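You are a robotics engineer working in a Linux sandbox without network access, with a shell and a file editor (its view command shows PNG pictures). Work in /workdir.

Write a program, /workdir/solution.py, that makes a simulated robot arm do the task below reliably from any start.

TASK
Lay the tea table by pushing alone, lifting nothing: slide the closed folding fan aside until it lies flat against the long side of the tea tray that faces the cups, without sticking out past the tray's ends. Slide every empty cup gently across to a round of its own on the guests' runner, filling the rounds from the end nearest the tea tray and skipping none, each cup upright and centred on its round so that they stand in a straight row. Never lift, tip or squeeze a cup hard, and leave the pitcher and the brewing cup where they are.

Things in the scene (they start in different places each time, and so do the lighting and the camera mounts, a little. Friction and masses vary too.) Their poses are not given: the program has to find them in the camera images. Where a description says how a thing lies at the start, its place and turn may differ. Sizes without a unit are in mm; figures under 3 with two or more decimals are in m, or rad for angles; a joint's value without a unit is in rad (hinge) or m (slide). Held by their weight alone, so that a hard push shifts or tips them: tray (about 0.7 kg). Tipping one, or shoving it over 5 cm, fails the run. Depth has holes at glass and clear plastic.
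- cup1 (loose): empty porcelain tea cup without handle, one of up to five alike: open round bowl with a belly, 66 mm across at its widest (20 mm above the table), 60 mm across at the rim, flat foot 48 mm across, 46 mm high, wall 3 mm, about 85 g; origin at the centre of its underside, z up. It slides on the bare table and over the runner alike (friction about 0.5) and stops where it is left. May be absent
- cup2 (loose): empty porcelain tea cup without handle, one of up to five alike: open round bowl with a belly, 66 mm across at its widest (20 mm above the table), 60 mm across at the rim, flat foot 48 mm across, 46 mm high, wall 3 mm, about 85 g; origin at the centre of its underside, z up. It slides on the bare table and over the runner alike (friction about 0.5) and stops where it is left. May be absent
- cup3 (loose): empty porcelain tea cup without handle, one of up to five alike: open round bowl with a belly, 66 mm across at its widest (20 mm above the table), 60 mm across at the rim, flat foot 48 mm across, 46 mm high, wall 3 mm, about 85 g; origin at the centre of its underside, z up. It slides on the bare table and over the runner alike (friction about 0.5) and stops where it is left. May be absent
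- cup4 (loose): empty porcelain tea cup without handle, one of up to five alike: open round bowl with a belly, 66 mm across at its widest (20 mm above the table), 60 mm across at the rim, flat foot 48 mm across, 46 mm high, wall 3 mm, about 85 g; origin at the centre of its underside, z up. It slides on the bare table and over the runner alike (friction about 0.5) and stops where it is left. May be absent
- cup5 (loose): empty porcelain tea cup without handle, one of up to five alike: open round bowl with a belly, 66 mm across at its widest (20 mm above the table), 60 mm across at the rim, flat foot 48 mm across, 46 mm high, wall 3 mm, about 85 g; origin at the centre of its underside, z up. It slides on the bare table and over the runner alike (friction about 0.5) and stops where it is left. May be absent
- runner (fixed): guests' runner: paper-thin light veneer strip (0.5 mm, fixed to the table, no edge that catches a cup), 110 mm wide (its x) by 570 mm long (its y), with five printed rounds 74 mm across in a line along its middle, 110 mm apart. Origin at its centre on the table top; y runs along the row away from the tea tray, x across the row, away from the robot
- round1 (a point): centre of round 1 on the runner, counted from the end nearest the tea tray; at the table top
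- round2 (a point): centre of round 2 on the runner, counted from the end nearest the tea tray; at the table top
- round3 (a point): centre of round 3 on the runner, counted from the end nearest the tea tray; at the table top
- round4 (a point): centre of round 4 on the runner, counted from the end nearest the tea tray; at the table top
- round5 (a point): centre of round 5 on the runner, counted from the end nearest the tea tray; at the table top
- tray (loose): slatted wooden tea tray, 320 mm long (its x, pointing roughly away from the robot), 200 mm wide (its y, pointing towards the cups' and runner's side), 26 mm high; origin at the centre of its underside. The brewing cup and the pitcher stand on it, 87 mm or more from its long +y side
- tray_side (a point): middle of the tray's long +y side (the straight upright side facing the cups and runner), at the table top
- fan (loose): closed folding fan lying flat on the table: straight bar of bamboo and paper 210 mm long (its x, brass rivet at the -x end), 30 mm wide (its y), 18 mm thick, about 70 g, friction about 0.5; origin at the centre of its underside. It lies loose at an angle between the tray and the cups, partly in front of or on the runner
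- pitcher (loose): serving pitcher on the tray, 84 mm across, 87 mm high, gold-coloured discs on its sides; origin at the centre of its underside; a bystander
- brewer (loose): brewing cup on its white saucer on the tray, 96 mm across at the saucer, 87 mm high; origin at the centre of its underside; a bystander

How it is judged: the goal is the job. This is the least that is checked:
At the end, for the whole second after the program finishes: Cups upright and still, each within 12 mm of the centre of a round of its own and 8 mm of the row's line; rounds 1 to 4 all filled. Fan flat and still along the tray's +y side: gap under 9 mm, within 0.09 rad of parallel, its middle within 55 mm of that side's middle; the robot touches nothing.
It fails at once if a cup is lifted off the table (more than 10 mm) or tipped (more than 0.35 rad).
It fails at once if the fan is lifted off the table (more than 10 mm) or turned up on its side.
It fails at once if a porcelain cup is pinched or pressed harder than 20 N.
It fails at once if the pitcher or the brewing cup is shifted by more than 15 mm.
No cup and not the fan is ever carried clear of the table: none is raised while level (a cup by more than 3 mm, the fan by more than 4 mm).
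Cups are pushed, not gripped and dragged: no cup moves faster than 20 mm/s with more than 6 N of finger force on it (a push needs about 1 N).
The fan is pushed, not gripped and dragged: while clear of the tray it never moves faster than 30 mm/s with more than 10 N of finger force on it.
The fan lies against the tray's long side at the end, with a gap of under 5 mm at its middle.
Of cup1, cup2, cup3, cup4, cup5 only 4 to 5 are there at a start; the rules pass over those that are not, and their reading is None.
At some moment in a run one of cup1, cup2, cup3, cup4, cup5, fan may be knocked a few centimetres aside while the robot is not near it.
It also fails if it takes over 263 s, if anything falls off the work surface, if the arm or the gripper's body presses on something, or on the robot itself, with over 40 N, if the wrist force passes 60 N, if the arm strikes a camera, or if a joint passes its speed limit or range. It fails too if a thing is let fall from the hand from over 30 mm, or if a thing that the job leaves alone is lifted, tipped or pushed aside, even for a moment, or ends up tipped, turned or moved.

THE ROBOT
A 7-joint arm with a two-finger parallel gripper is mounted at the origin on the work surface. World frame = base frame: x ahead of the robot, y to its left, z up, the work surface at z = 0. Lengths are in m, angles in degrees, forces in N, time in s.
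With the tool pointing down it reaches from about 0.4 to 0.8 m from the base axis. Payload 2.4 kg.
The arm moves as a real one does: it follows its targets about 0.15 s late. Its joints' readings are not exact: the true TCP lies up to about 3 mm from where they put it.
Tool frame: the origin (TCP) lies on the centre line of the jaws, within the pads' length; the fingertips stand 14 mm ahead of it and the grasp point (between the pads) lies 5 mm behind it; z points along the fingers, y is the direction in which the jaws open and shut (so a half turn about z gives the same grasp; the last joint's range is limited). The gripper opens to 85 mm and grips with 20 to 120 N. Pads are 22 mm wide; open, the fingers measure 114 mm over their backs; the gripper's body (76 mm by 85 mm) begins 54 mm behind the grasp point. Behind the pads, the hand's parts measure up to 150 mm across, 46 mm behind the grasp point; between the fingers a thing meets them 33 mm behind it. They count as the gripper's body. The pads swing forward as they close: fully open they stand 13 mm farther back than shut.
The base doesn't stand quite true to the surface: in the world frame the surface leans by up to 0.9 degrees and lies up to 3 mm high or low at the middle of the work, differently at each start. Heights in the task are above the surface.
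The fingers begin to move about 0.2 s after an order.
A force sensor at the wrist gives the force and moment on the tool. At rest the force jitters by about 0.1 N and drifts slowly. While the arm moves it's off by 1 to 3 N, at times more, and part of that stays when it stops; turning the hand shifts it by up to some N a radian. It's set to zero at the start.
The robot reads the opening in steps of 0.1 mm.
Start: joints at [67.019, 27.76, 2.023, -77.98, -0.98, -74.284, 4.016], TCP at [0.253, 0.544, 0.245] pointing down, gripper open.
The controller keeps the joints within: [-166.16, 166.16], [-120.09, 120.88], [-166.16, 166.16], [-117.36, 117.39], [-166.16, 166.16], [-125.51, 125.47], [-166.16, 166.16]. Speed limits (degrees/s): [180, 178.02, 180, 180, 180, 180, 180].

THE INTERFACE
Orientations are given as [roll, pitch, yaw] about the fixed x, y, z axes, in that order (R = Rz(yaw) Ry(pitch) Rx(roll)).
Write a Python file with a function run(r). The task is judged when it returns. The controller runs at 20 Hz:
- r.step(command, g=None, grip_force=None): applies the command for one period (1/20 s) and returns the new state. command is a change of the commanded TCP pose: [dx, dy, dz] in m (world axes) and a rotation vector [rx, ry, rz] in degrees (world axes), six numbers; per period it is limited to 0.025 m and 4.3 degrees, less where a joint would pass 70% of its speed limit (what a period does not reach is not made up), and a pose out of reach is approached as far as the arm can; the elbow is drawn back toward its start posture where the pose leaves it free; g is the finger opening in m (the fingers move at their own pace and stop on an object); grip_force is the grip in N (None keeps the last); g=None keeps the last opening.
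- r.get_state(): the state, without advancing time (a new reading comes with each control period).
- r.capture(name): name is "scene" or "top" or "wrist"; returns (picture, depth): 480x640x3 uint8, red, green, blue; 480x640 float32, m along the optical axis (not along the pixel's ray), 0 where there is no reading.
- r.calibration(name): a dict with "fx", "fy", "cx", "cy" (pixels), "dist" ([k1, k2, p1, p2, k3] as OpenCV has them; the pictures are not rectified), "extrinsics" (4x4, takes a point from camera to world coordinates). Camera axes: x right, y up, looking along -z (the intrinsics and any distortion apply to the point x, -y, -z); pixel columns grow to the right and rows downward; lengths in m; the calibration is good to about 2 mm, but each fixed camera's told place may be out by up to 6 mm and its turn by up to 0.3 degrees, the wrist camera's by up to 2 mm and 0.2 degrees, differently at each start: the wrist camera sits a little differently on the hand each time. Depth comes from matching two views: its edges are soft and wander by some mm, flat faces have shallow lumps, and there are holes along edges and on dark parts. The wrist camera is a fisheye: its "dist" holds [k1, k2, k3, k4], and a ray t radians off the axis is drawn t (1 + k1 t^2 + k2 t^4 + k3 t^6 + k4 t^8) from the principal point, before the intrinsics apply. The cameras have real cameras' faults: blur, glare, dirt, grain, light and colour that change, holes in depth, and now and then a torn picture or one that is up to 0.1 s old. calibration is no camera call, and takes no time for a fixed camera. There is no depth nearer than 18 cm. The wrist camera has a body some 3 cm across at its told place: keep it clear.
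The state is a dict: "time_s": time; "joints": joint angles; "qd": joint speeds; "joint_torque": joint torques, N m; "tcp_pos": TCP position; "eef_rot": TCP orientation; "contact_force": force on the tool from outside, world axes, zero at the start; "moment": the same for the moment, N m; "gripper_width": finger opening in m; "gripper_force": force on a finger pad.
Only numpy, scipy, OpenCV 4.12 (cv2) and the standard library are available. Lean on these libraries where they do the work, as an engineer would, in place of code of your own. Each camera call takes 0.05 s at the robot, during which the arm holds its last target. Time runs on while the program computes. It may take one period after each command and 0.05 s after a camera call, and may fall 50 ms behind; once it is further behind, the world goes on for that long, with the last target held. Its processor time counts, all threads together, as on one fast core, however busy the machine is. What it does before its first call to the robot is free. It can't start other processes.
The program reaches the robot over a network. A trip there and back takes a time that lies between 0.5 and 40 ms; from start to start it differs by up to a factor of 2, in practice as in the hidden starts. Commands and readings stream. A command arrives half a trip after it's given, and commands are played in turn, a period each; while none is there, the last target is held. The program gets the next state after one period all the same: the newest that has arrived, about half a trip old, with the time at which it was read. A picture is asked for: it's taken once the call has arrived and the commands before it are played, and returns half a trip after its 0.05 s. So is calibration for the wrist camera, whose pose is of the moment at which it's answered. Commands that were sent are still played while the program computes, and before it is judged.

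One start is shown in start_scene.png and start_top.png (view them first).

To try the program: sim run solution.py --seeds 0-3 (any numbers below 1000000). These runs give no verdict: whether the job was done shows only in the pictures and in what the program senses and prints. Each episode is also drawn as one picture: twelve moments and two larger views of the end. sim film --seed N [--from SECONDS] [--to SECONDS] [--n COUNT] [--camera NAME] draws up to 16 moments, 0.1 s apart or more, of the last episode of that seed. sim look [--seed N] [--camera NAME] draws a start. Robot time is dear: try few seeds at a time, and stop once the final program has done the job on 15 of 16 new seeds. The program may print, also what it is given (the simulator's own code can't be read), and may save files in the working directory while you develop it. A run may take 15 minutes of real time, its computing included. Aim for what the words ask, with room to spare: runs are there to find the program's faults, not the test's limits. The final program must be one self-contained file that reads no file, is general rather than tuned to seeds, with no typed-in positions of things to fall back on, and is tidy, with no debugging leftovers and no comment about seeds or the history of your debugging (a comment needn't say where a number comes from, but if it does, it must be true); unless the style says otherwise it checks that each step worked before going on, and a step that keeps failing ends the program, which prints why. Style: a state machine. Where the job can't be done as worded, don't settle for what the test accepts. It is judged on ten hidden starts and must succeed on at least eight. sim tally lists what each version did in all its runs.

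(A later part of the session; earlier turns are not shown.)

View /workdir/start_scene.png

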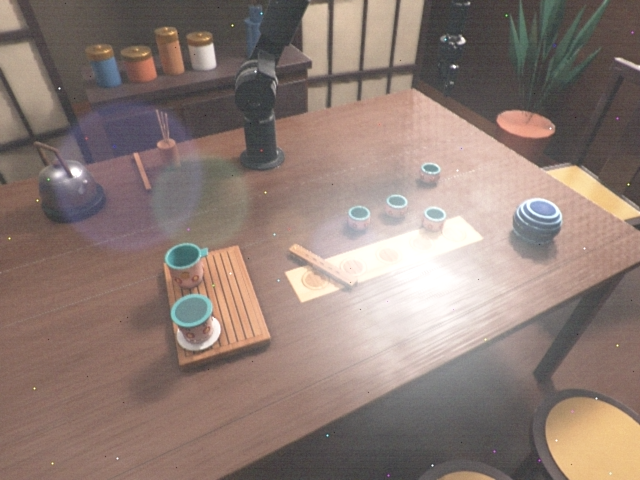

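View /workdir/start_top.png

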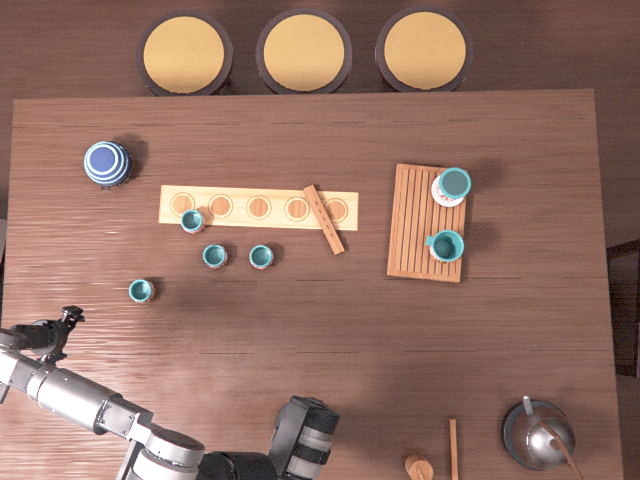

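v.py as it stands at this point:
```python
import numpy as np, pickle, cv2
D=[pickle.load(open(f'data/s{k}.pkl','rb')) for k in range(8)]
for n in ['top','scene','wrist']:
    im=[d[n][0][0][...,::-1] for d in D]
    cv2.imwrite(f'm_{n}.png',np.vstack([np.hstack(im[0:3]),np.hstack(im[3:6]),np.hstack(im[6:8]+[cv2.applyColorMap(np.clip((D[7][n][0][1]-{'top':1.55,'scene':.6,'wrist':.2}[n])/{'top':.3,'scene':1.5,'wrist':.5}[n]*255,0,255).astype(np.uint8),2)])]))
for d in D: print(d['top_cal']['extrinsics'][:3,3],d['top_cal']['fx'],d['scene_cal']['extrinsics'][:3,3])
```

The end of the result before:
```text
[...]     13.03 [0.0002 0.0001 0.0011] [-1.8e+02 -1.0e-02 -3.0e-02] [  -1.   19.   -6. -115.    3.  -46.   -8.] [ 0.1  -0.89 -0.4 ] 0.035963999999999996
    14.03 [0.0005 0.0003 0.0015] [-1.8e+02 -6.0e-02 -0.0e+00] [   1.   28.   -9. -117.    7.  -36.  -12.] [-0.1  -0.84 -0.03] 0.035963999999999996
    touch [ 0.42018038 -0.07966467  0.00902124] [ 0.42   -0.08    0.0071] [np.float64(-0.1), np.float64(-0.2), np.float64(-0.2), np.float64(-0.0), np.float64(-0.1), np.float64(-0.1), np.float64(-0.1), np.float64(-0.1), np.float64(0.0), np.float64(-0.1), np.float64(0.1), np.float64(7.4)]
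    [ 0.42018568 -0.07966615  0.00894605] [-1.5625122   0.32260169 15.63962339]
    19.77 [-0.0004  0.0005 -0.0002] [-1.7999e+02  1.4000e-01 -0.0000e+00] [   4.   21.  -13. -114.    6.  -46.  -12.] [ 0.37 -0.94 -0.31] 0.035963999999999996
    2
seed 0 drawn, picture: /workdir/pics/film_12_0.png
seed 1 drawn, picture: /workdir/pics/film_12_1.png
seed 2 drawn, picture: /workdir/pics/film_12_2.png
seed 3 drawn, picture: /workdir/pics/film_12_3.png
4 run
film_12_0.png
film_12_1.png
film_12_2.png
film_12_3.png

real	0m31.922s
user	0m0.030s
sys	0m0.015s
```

```bash
cd /workdir; cat > geo.py <<'E'
import numpy as np, cv2
class Cam:
    def __init__(s,cal):
        s.K=np.array([[cal['fx'],0,cal['cx']],[0,cal['fy'],cal['cy']],[0,0,1.]]); s.D=np.array(cal['dist'],float)
        E=np.array(cal['extrinsics']); s.R=E[:3,:3]@np.diag([1,-1,-1.]); s.t=E[:3,3]; s.fish=len(s.D)==4
    def proj(s,P):
        q=(P-s.t)@s.R; sh=q.shape[:-1]; q=q.reshape(-1,3)
        if s.fish:
            rr=np.hypot(q[:,0],q[:,1])+1e-9; t=np.arctan2(rr,q[:,2]); t2=t*t; k=s.D
            f=t*(1+t2*(k[0]+t2*(k[1]+t2*(k[2]+t2*k[3]))))/rr
            uv=q[:,:2]*f[:,None]*[s.K[0,0],s.K[1,1]]+s.K[:2,2]
        else: uv=cv2.projectPoints(q,np.zeros(3),np.zeros(3),s.K,s.D)[0][:,0]
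        return uv.reshape(*sh,2)
    def cloud(s,dep):
        v,u=np.mgrid[:480,:640]; uv=np.stack([u,v],-1).reshape(-1,1,2).astype(float)
        n=(cv2.fisheye.undistortPoints(uv,s.K,s.D) if s.fish else cv2.undistortPoints(uv,s.K,s.D)).reshape(480,640,2)
        return (np.dstack([n,np.ones((480,640))])*dep[...,None])@s.R.T+s.t
def grid(z,res=.002):
    x=np.arange(.85,.25,-res); y=np.arange(.6,-.6,-res)
    X,Y=np.meshgrid(x,y,indexing='ij'); return np.dstack([X,Y,0*X+z])
def ortho(c,im,z=0,res=.002):
    uv=c.proj(grid(z,res)).astype(np.float32); return cv2.remap(im,uv[...,0],uv[...,1],cv2.INTER_LINEAR)
E
cat > v2.py <<'E'
from geo import *; import pickle
rows=[];rows2=[]
for k in range(4):
    d=pickle.load(open(f'd2/s{k}.pkl','rb')); V=d['views']
    rows.append(np.hstack([V[i][1][0][0][...,::-1] for i in (1,4,5)]))
    row=[]
    for i in (0,1):
        c=Cam(V[i][2]); im,dep=V[i][1][0]; P=c.cloud(dep); z=P[...,2].astype(np.float32); z[dep==0]=-1
        ok=(abs(z)<.015)&(P[...,0]>.3)&(P[...,0]<.8)&(abs(P[...,1])<.5)
        for it in range(3):
            A=np.c_[P[ok][:,:2]-[.42,-.08],np.ones(ok.sum())]; co=np.linalg.lstsq(A,z[ok],rcond=None)[0]
            res=z-((P[...,:2]-[.42,-.08])@co[:2]+co[2]); sd=res[ok].std(); ok&=abs(res)<2.5*sd
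        print(k,V[i][0],(co*1000).round(1),round(sd*1000,2))
        if i==1: row.append(ortho(c,im)[...,::-1])
        row.append(cv2.applyColorMap(np.clip((ortho(c,res.astype(np.float32))+.01)/.06*255,0,255).astype(np.uint8),2))
    for i in (3,4,5):
        c=Cam(V[i][2]); im,dep=V[i][1][0]; P=c.cloud(dep); z=P[...,2]
        ok=(abs(z)<.015)&(dep>0)
        for it in range(3):
            A=np.c_[P[ok][:,:2]-[.42,-.08],np.ones(ok.sum())]; co=np.linalg.lstsq(A,z[ok],rcond=None)[0]
            res=z-((P[...,:2]-[.42,-.08])@co[:2]+co[2]); sd=res[ok].std(); ok&=abs(res)<2.5*sd
        from scipy.spatial.transform import Rotation as Ro
        s=V[i][3]; R=Ro.from_euler('xyz',s['eef_rot'],degrees=True).as_matrix()
        print('   ',(co*1000).round(1),round(sd*1000,2), (R.T@(c.t-s['tcp_pos'])*1000).round(1))
    rows2.append(np.hstack(row))
cv2.imwrite('a.png',np.vstack(rows[:3])); cv2.imwrite('b.png',np.vstack(rows2))
V=d['views'];cv2.imwrite('c.png',np.hstack([V[6][1][0][0],V[7][1][0][0],V[2][1][0][0]])[...,::-1])
E
python3 v2.py
```

View /workdir/a.png

View /workdir/b.png

View /workdir/c.png

```text
0 top [-15.1   3.7   5.4] 4.4
0 wrist [-15.8  -2.7  -0.9] 1.1
    [-14.6  -2.2  -0.1] 0.89 [  80.3    3.6 -127.6]
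    [-14.6   0.2  -0.6] 0.81 [  80.3    3.6 -127.6]
    [-15.   -1.9  -0.2] 0.75 [  80.2    3.6 -127.6]
1 top [-1.6  8.1  6.3] 3.86
1 wrist [-3.1  8.3  0.7] 1.05
    [-2.1  8.8  1.2] 0.87 [  80.2    3.6 -127.6]
    [-0.4  8.9  1.1] 0.79 [  80.3    3.6 -127.6]
    [-1.8  9.1  1.3] 0.72 [  80.3    3.6 -127.6]
2 top [13.9  0.9 -0.3] 4.58
2 wrist [11.6  3.  -3.7] 1.1
    [12.8  3.5 -3.3] 0.91 [  80.2    3.6 -127.6]
    [13.5  5.2 -3.8] 0.82 [  80.3    3.6 -127.6]
    [13.   3.7 -3.7] 0.77 [  80.2    3.6 -127.6]
3 top [4.3 9.3 4.1] 4.13
3 wrist [ 0.   6.  -1.7] 1.07
    [ 1.4  6.5 -1.1] 0.89 [  80.3    3.6 -127.6]
    [-2.1 10.4 -2. ] 0.79 [  80.3    3.6 -127.6]
    [ 0.6  6.9 -1.7] 0.75 [  80.3    3.6 -127.6]
```

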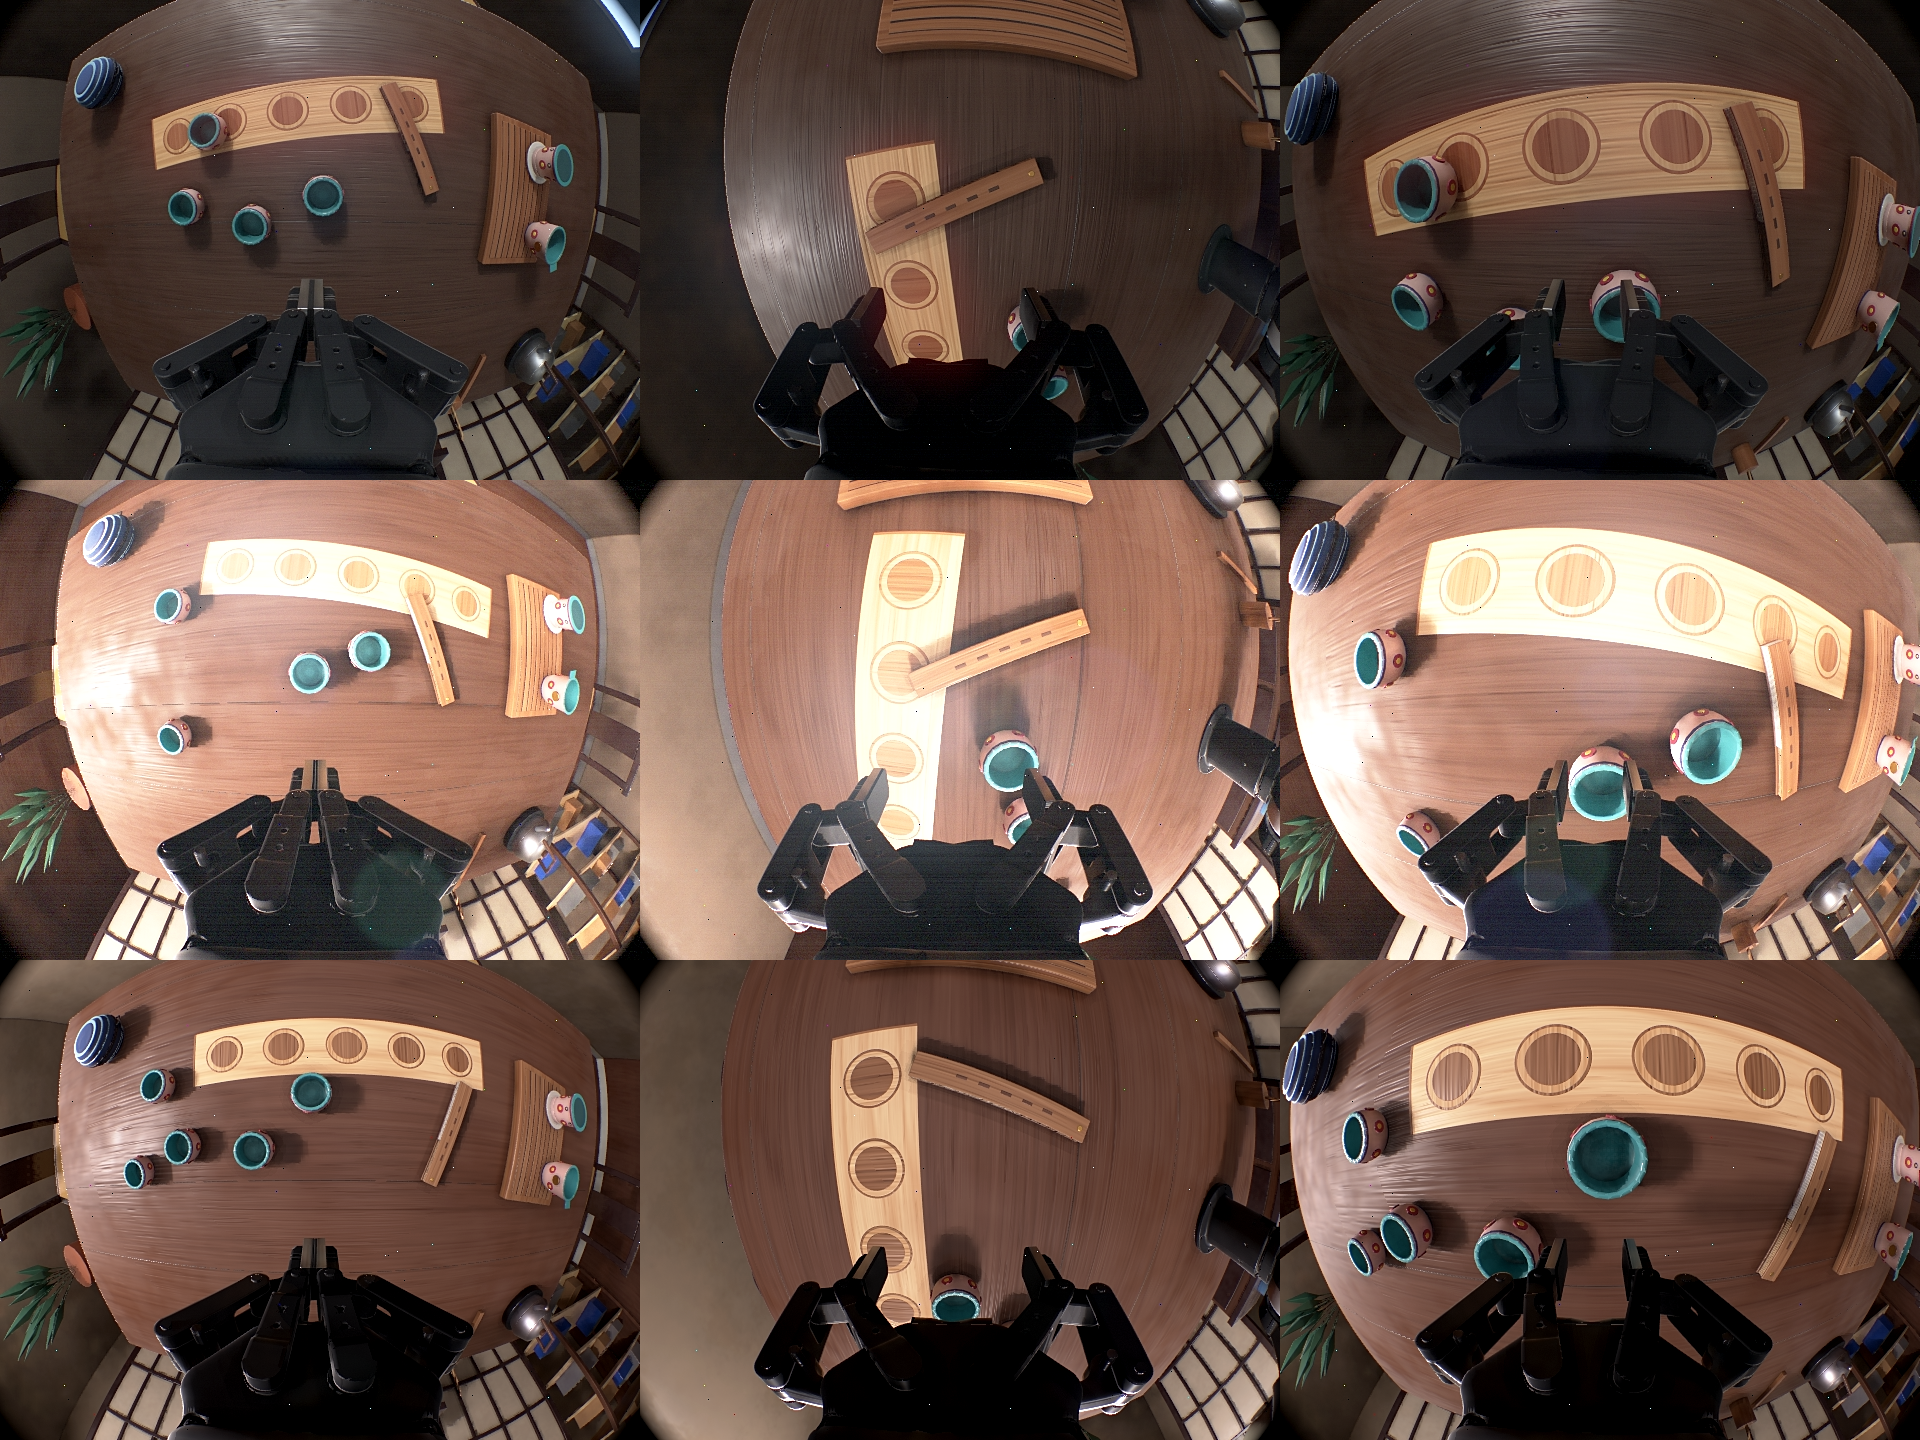

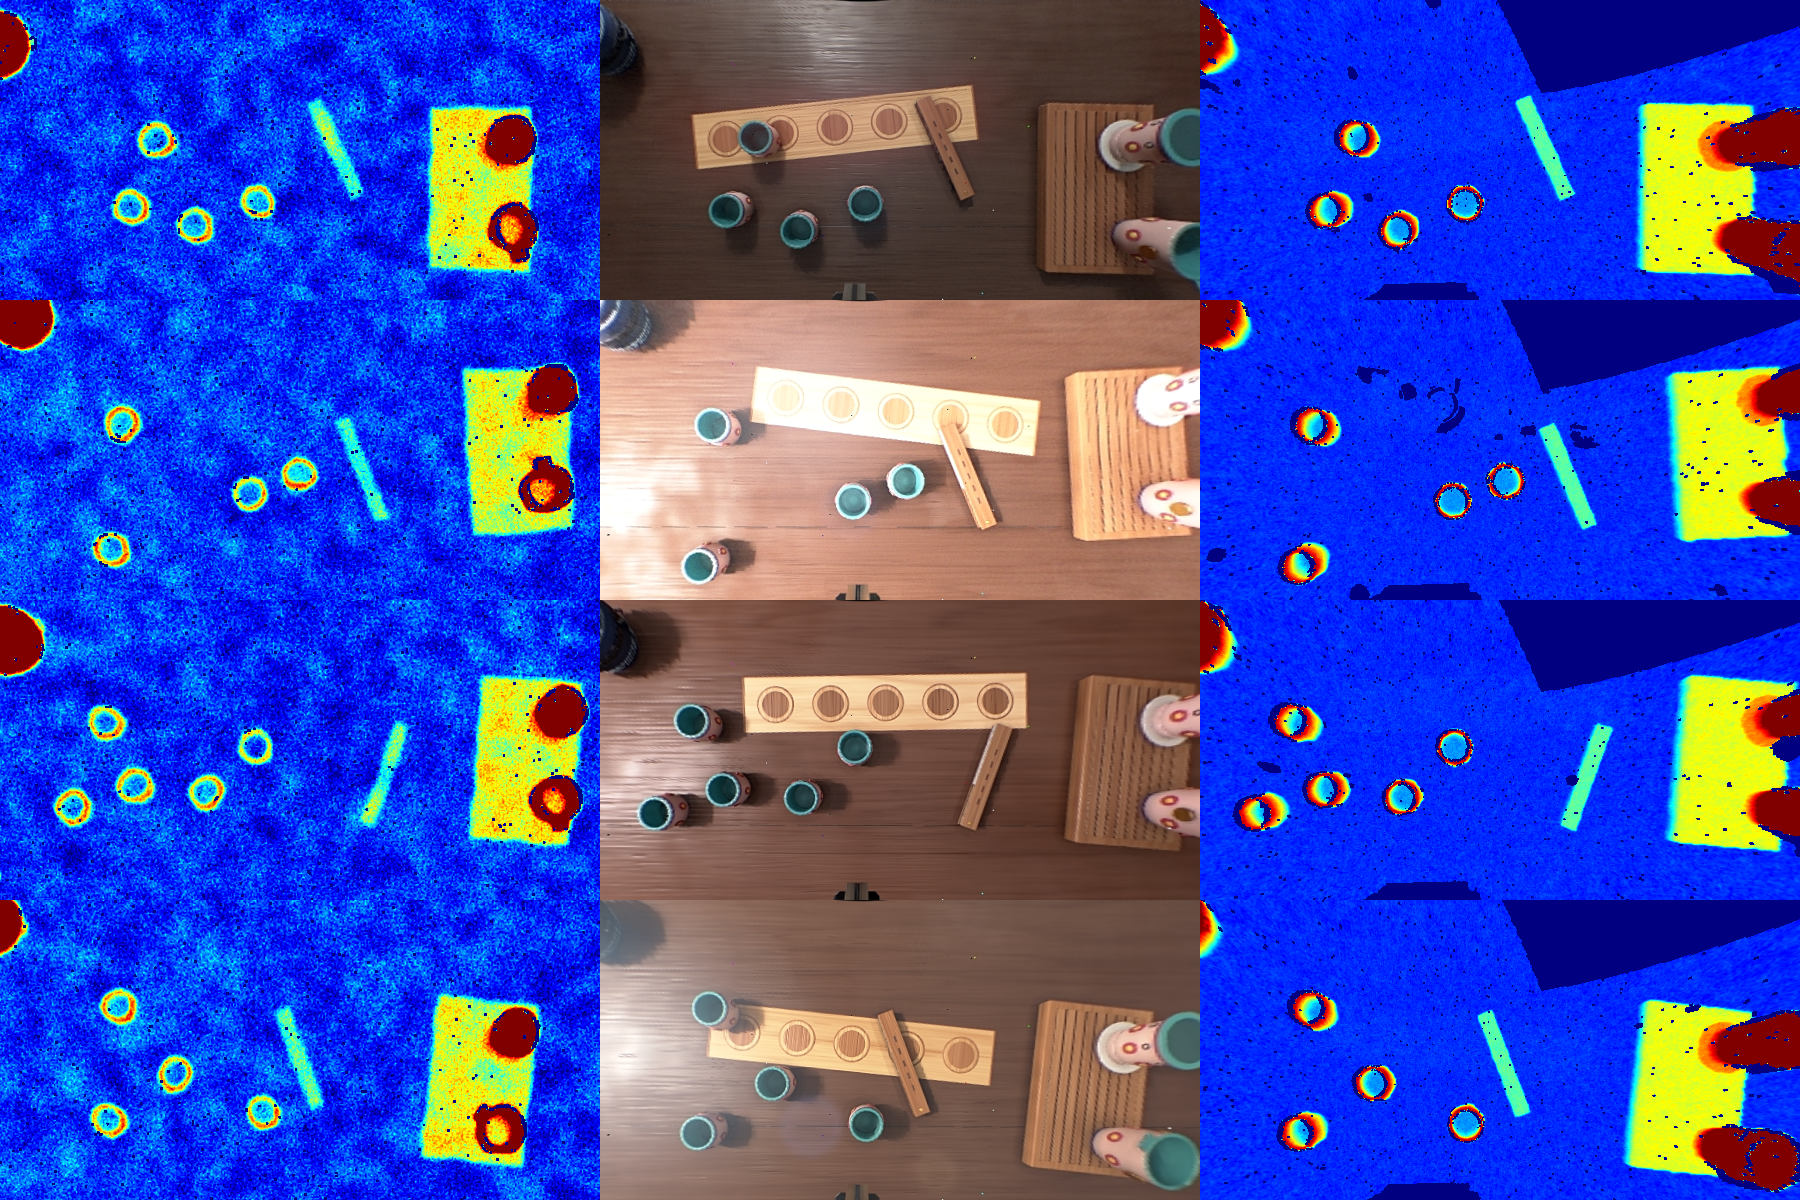

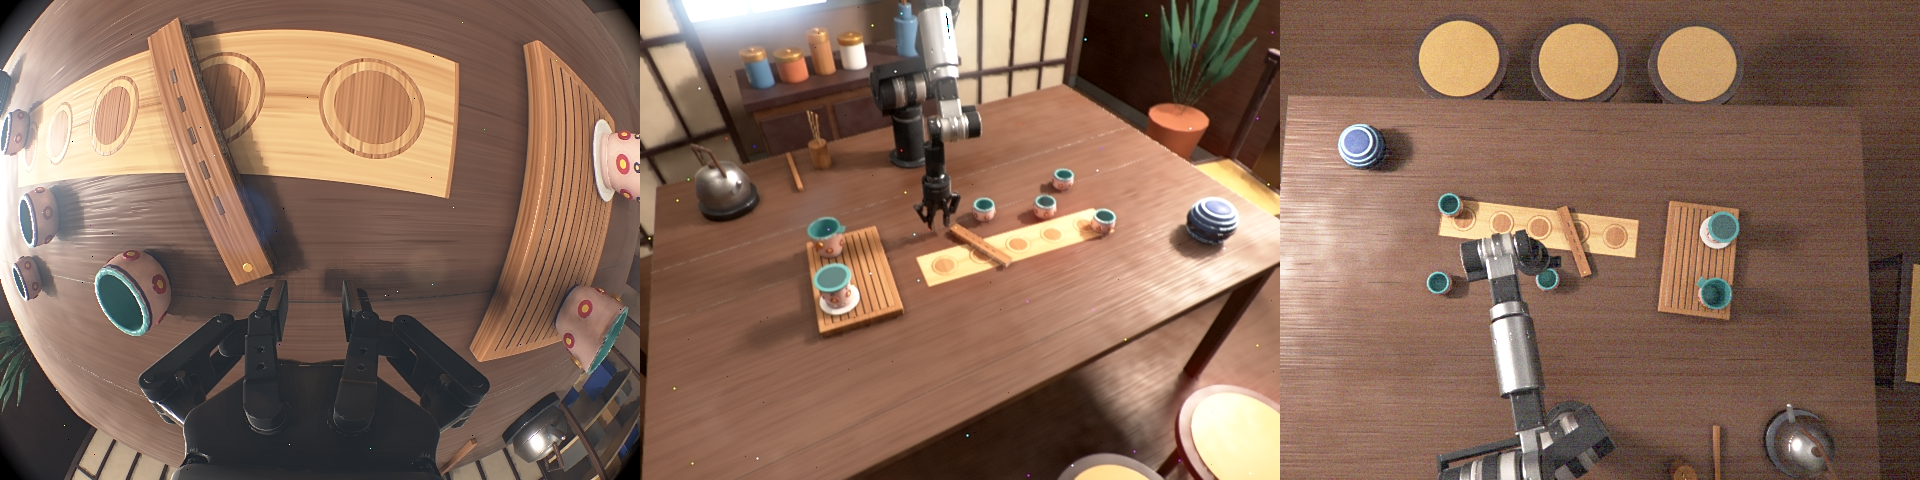

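```bash
cd /workdir; cat > kin.py <<'E'
import numpy as np,pickle
from scipy.spatial.transform import Rotation as Ro
from scipy.optimize import least_squares
d=pickle.load(open('d2/s0.pkl','rb')); L=d['log'][::3]
Q=np.array([l[0]['joints'] for l in L]); P=np.array([l[0]['tcp_pos'] for l in L]); E=Ro.from_euler('xyz',[l[0]['eef_rot'] for l in L],degrees=True)
import itertools
def rots(q,sg):
    R=Ro.identity(len(q)); out=[]
    for i,a in enumerate('zyzyzyz'):
        R=R*Ro.from_euler(a,sg[i]*q[:,i],degrees=True); out.append(R)
    return out
best=[]
for sg in itertools.product([1,-1],repeat=7):
    r=rots(Q,sg)[-1].inv()*E; m=r.mean(); best.append(((m.inv()*r).magnitude().max(),sg,m.as_euler('xyz',degrees=True)))
best.sort(key=lambda b:b[0]); print(best[:2]); sg=best[0][1]
R=[r.as_matrix() for r in rots(Q,sg)]
A=np.stack([np.tile([0,0,1.],(len(Q),1)),R[1][:,:,2],R[3][:,:,2],R[5][:,:,2],R[2][:,:,0],R[3][:,:,0]],-1).reshape(-1,6)
for n in (4,6):
    c=np.linalg.lstsq(A[:,:n],P.ravel(),rcond=None)[0]; print(c,abs(A[:,:n]@c-P.ravel()).max())
for l in d['log'][180:230:2]: print(l[0]['time_s'].__round__(2),(l[0]['tcp_pos']-l[1]).round(4),l[0]['contact_force'].round(2))
from geo import *
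for k in range(8):
    d=pickle.load(open(f'data/s{k}.pkl','rb')); c=Cam(d['top_cal']); im=ortho(c,d['top'][0][0],.046).astype(float)
    m=((im[...,1]-im[...,0])>8).astype(np.uint8); m=cv2.morphologyEx(m,cv2.MORPH_CLOSE,np.ones((5,5)))
    n,lab,st,ce=cv2.connectedComponentsWithStats(m)
    print([(round(.85-e[1]*.002,2),round(.6-e[0]*.002,2),round(np.hypot(.85-e[1]*.002,.6-e[0]*.002),3)) for s,e in zip(st[1:].tolist(),ce[1:].tolist()) if 200<s[4]<1000 and e[0]<350])
E
python3 kin.py | sed 's/np.float64//g'
```

```text
[((1.0850037944455552e-15), (1, 1, 1, -1, 1, -1, 1), array([-1.27222187e-14,  0.00000000e+00,  1.79965088e+02])), ((0.015107811884399738), (1, -1, 1, 1, 1, 1, 1), array([-1.46047990e-02, -1.41034199e-02,  1.79965090e+02]))]
[ 0.03537254  0.36975053  0.42430232 -0.00946246] 0.04645174298237703
[-0.19136702  0.33267985  0.40056504 -0.25991237  0.03057064 -0.01084713] 0.04790824092339513
9.64 [ 0.0043 -0.0136  0.0043] [-3.98  1.06 -0.2 ]
9.74 [ 0.0043 -0.0136  0.0043] [-3.32  1.01  0.5 ]
9.84 [ 0.0042 -0.0134  0.0042] [-3.41  0.66  0.6 ]
9.94 [ 0.0041 -0.013   0.0041] [-3.52  0.71 -0.4 ]
10.04 [ 0.004  -0.0125  0.0039] [-2.59  0.47  0.41]
10.14 [ 0.0038 -0.0118  0.0037] [-2.57 -0.03  0.52]
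10.24 [ 0.0035 -0.011   0.0035] [-3.09  0.31  0.69]
10.34 [ 0.0032 -0.0101  0.0032] [-2.44 -0.31  0.17]
10.44 [ 0.0029 -0.0091  0.0028] [-2.95  0.14  0.79]
10.54 [ 0.0025 -0.0079  0.0024] [-3.06 -0.17 -0.6 ]
10.64 [ 0.002  -0.0065  0.002 ] [-2.7  -0.32 -0.31]
10.74 [ 0.0016 -0.005   0.0017] [-2.51  0.02 -0.15]
10.84 [ 0.0012 -0.0032  0.0014] [-2.77  0.27  0.24]
10.94 [ 0.0008 -0.0006  0.0013] [-2.44  0.4   0.36]
11.04 [0.0003 0.0004 0.0008] [-2.56 -0.05  0.12]
11.14 [-0.0005  0.      0.    ] [-2.35 -0.02 -0.28]
11.24 [-0.0008 -0.0002 -0.0003] [-2.55 -0.07 -0.14]
11.34 [-0.0004 -0.0001 -0.0002] [-2.48 -0.02 -0.01]
11.57 [ 0.0006  0.0012 -0.    ] [-2.34 -0.23 -0.14]
11.67 [ 0.0048  0.0104 -0.    ] [-2.41 -0.34 -0.1 ]
11.77 [ 0.0104  0.0226 -0.0004] [-1.89  0.95  0.11]
11.87 [ 0.0137  0.0313 -0.0007] [-2.85  0.6   0.49]
11.97 [ 0.0164  0.037  -0.0004] [-1.6  -0.6   0.11]
12.07 [ 0.018   0.0398 -0.0002] [-1.97  0.64 -0.51]
12.17 [ 0.018   0.0394 -0.    ] [-2.47  0.79 -0.59]
[(0.6, 0.38, (0.709)), (0.55, 0.09, (0.555)), (0.47, 0.32, (0.575)), (0.46, 0.18, (0.496)), (0.43, 0.45, (0.621))]
[(0.63, 0.36, (0.724)), (0.5, 0.24, (0.552)), (0.42, 0.07, (0.429)), (0.41, 0.38, (0.554))]
[(0.6, 0.35, (0.691)), (0.5, 0.0, (0.497)), (0.46, 0.1, (0.471)), (0.35, 0.37, (0.507))]
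[(0.56, 0.28, (0.629)), (0.44, 0.08, (0.452)), (0.43, 0.33, (0.546)), (0.4, 0.21, (0.447))]
[(0.55, 0.41, (0.684)), (0.49, 0.15, (0.51)), (0.43, 0.34, (0.55)), (0.42, 0.05, (0.428)), (0.34, 0.34, (0.478))]
[(0.58, 0.4, (0.706)), (0.55, 0.25, (0.598)), (0.47, 0.36, (0.59)), (0.46, 0.07, (0.469)), (0.36, 0.22, (0.418))]
[(0.6, 0.35, (0.695)), (0.54, 0.43, (0.688)), (0.47, 0.19, (0.507)), (0.45, 0.35, (0.569))]
[(0.58, 0.4, (0.708)), (0.52, 0.24, (0.576)), (0.47, 0.41, (0.618)), (0.41, 0.24, (0.472)), (0.4, 0.17, (0.43))]
```

```bash
cd /workdir; cat > kin.py <<'E'
import numpy as np,pickle
from scipy.spatial.transform import Rotation as Ro
d=pickle.load(open('d2/s0.pkl','rb')); L=d['log']
Q=np.array([l[0]['joints'] for l in L]); P=np.array([l[0]['tcp_pos'] for l in L])
sg=(1,1,1,-1,1,-1,1)
def rots(q):
    R=Ro.identity(len(q)); out=[R.as_matrix()]
    for i,a in enumerate('zyzyzyz'):
        R=R*Ro.from_euler(a,sg[i]*q[:,i],degrees=True); out.append(R.as_matrix())
    return out
R=rots(Q); A=np.concatenate(R,2).reshape(-1,24)
c,_,rk,sv=np.linalg.lstsq(A,P.ravel(),rcond=1e-9); print(c.reshape(8,3).round(4),rk,sv[-8:],abs(A@c-P.ravel()).max())
E
python3 kin.py
```

```text
[[ 0.      0.      0.1338]
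 [ 0.      0.0382  0.1338]
 [-0.      0.0382  0.2199]
 [ 0.     -0.0322  0.2199]
 [-0.     -0.0322  0.2033]
 [-0.     -0.0232  0.2033]
 [ 0.     -0.0232  0.1502]
 [ 0.      0.      0.1502]] 17 [3.20746997e-02 9.92356551e-15 3.47373586e-15 3.04728735e-15
 2.59793237e-15 2.29721658e-15 2.27115923e-15 2.05399741e-15] 6.453171330633722e-16
```

```bash
cd /workdir; mkdir -p d3; cat > cap3.py <<'E'
import numpy as np, pickle, os
def run(r):
    s=r.get_state(); dp=np.array([.46,.06,.34])-s['tcp_pos']; dy=-s['eef_rot'][2]
    t=np.linspace(0,1,50)
    for k in np.diff(t*t*(3-2*t)): r.step([*(dp*k),0,0,dy*k],0.0)
    for i in range(8): r.step([0]*6)
    d=([r.capture('wrist') for i in range(3)],r.calibration('wrist'))
    pickle.dump(d,open('d3/%d.pkl'%os.getpid()+'_%d'%int(abs(d[0][0][0].astype(int).sum())),'wb'))
E
sim run cap3.py --seeds 10-25 | grep -c ran; ls d3 | wc -l
cat > v3.py <<'E'
from geo import *; import pickle,glob
o=[];h=[]
for f in sorted(glob.glob('d3/*')):
    fr,cal=pickle.load(open(f,'rb')); c=Cam(cal); im,dep=fr[0]; z=c.cloud(dep)[...,2].astype(np.float32); z[dep==0]=-1
    o.append(ortho(c,im)[...,::-1]); h.append(cv2.applyColorMap(np.clip((ortho(c,z)+.015)/.07*255,0,255).astype(np.uint8),2))
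o+=[o[0]*0]*2;h+=[h[0]*0]*2
cv2.imwrite('a.png',np.vstack([np.hstack(o[i:i+3]) for i in range(0,18,3)]))
cv2.imwrite('b.png',np.vstack([np.hstack(h[i:i+3]) for i in range(0,18,3)]))
E
python3 v3.py
```

View /workdir/a.png

View /workdir/b.png

```text
16
16
```

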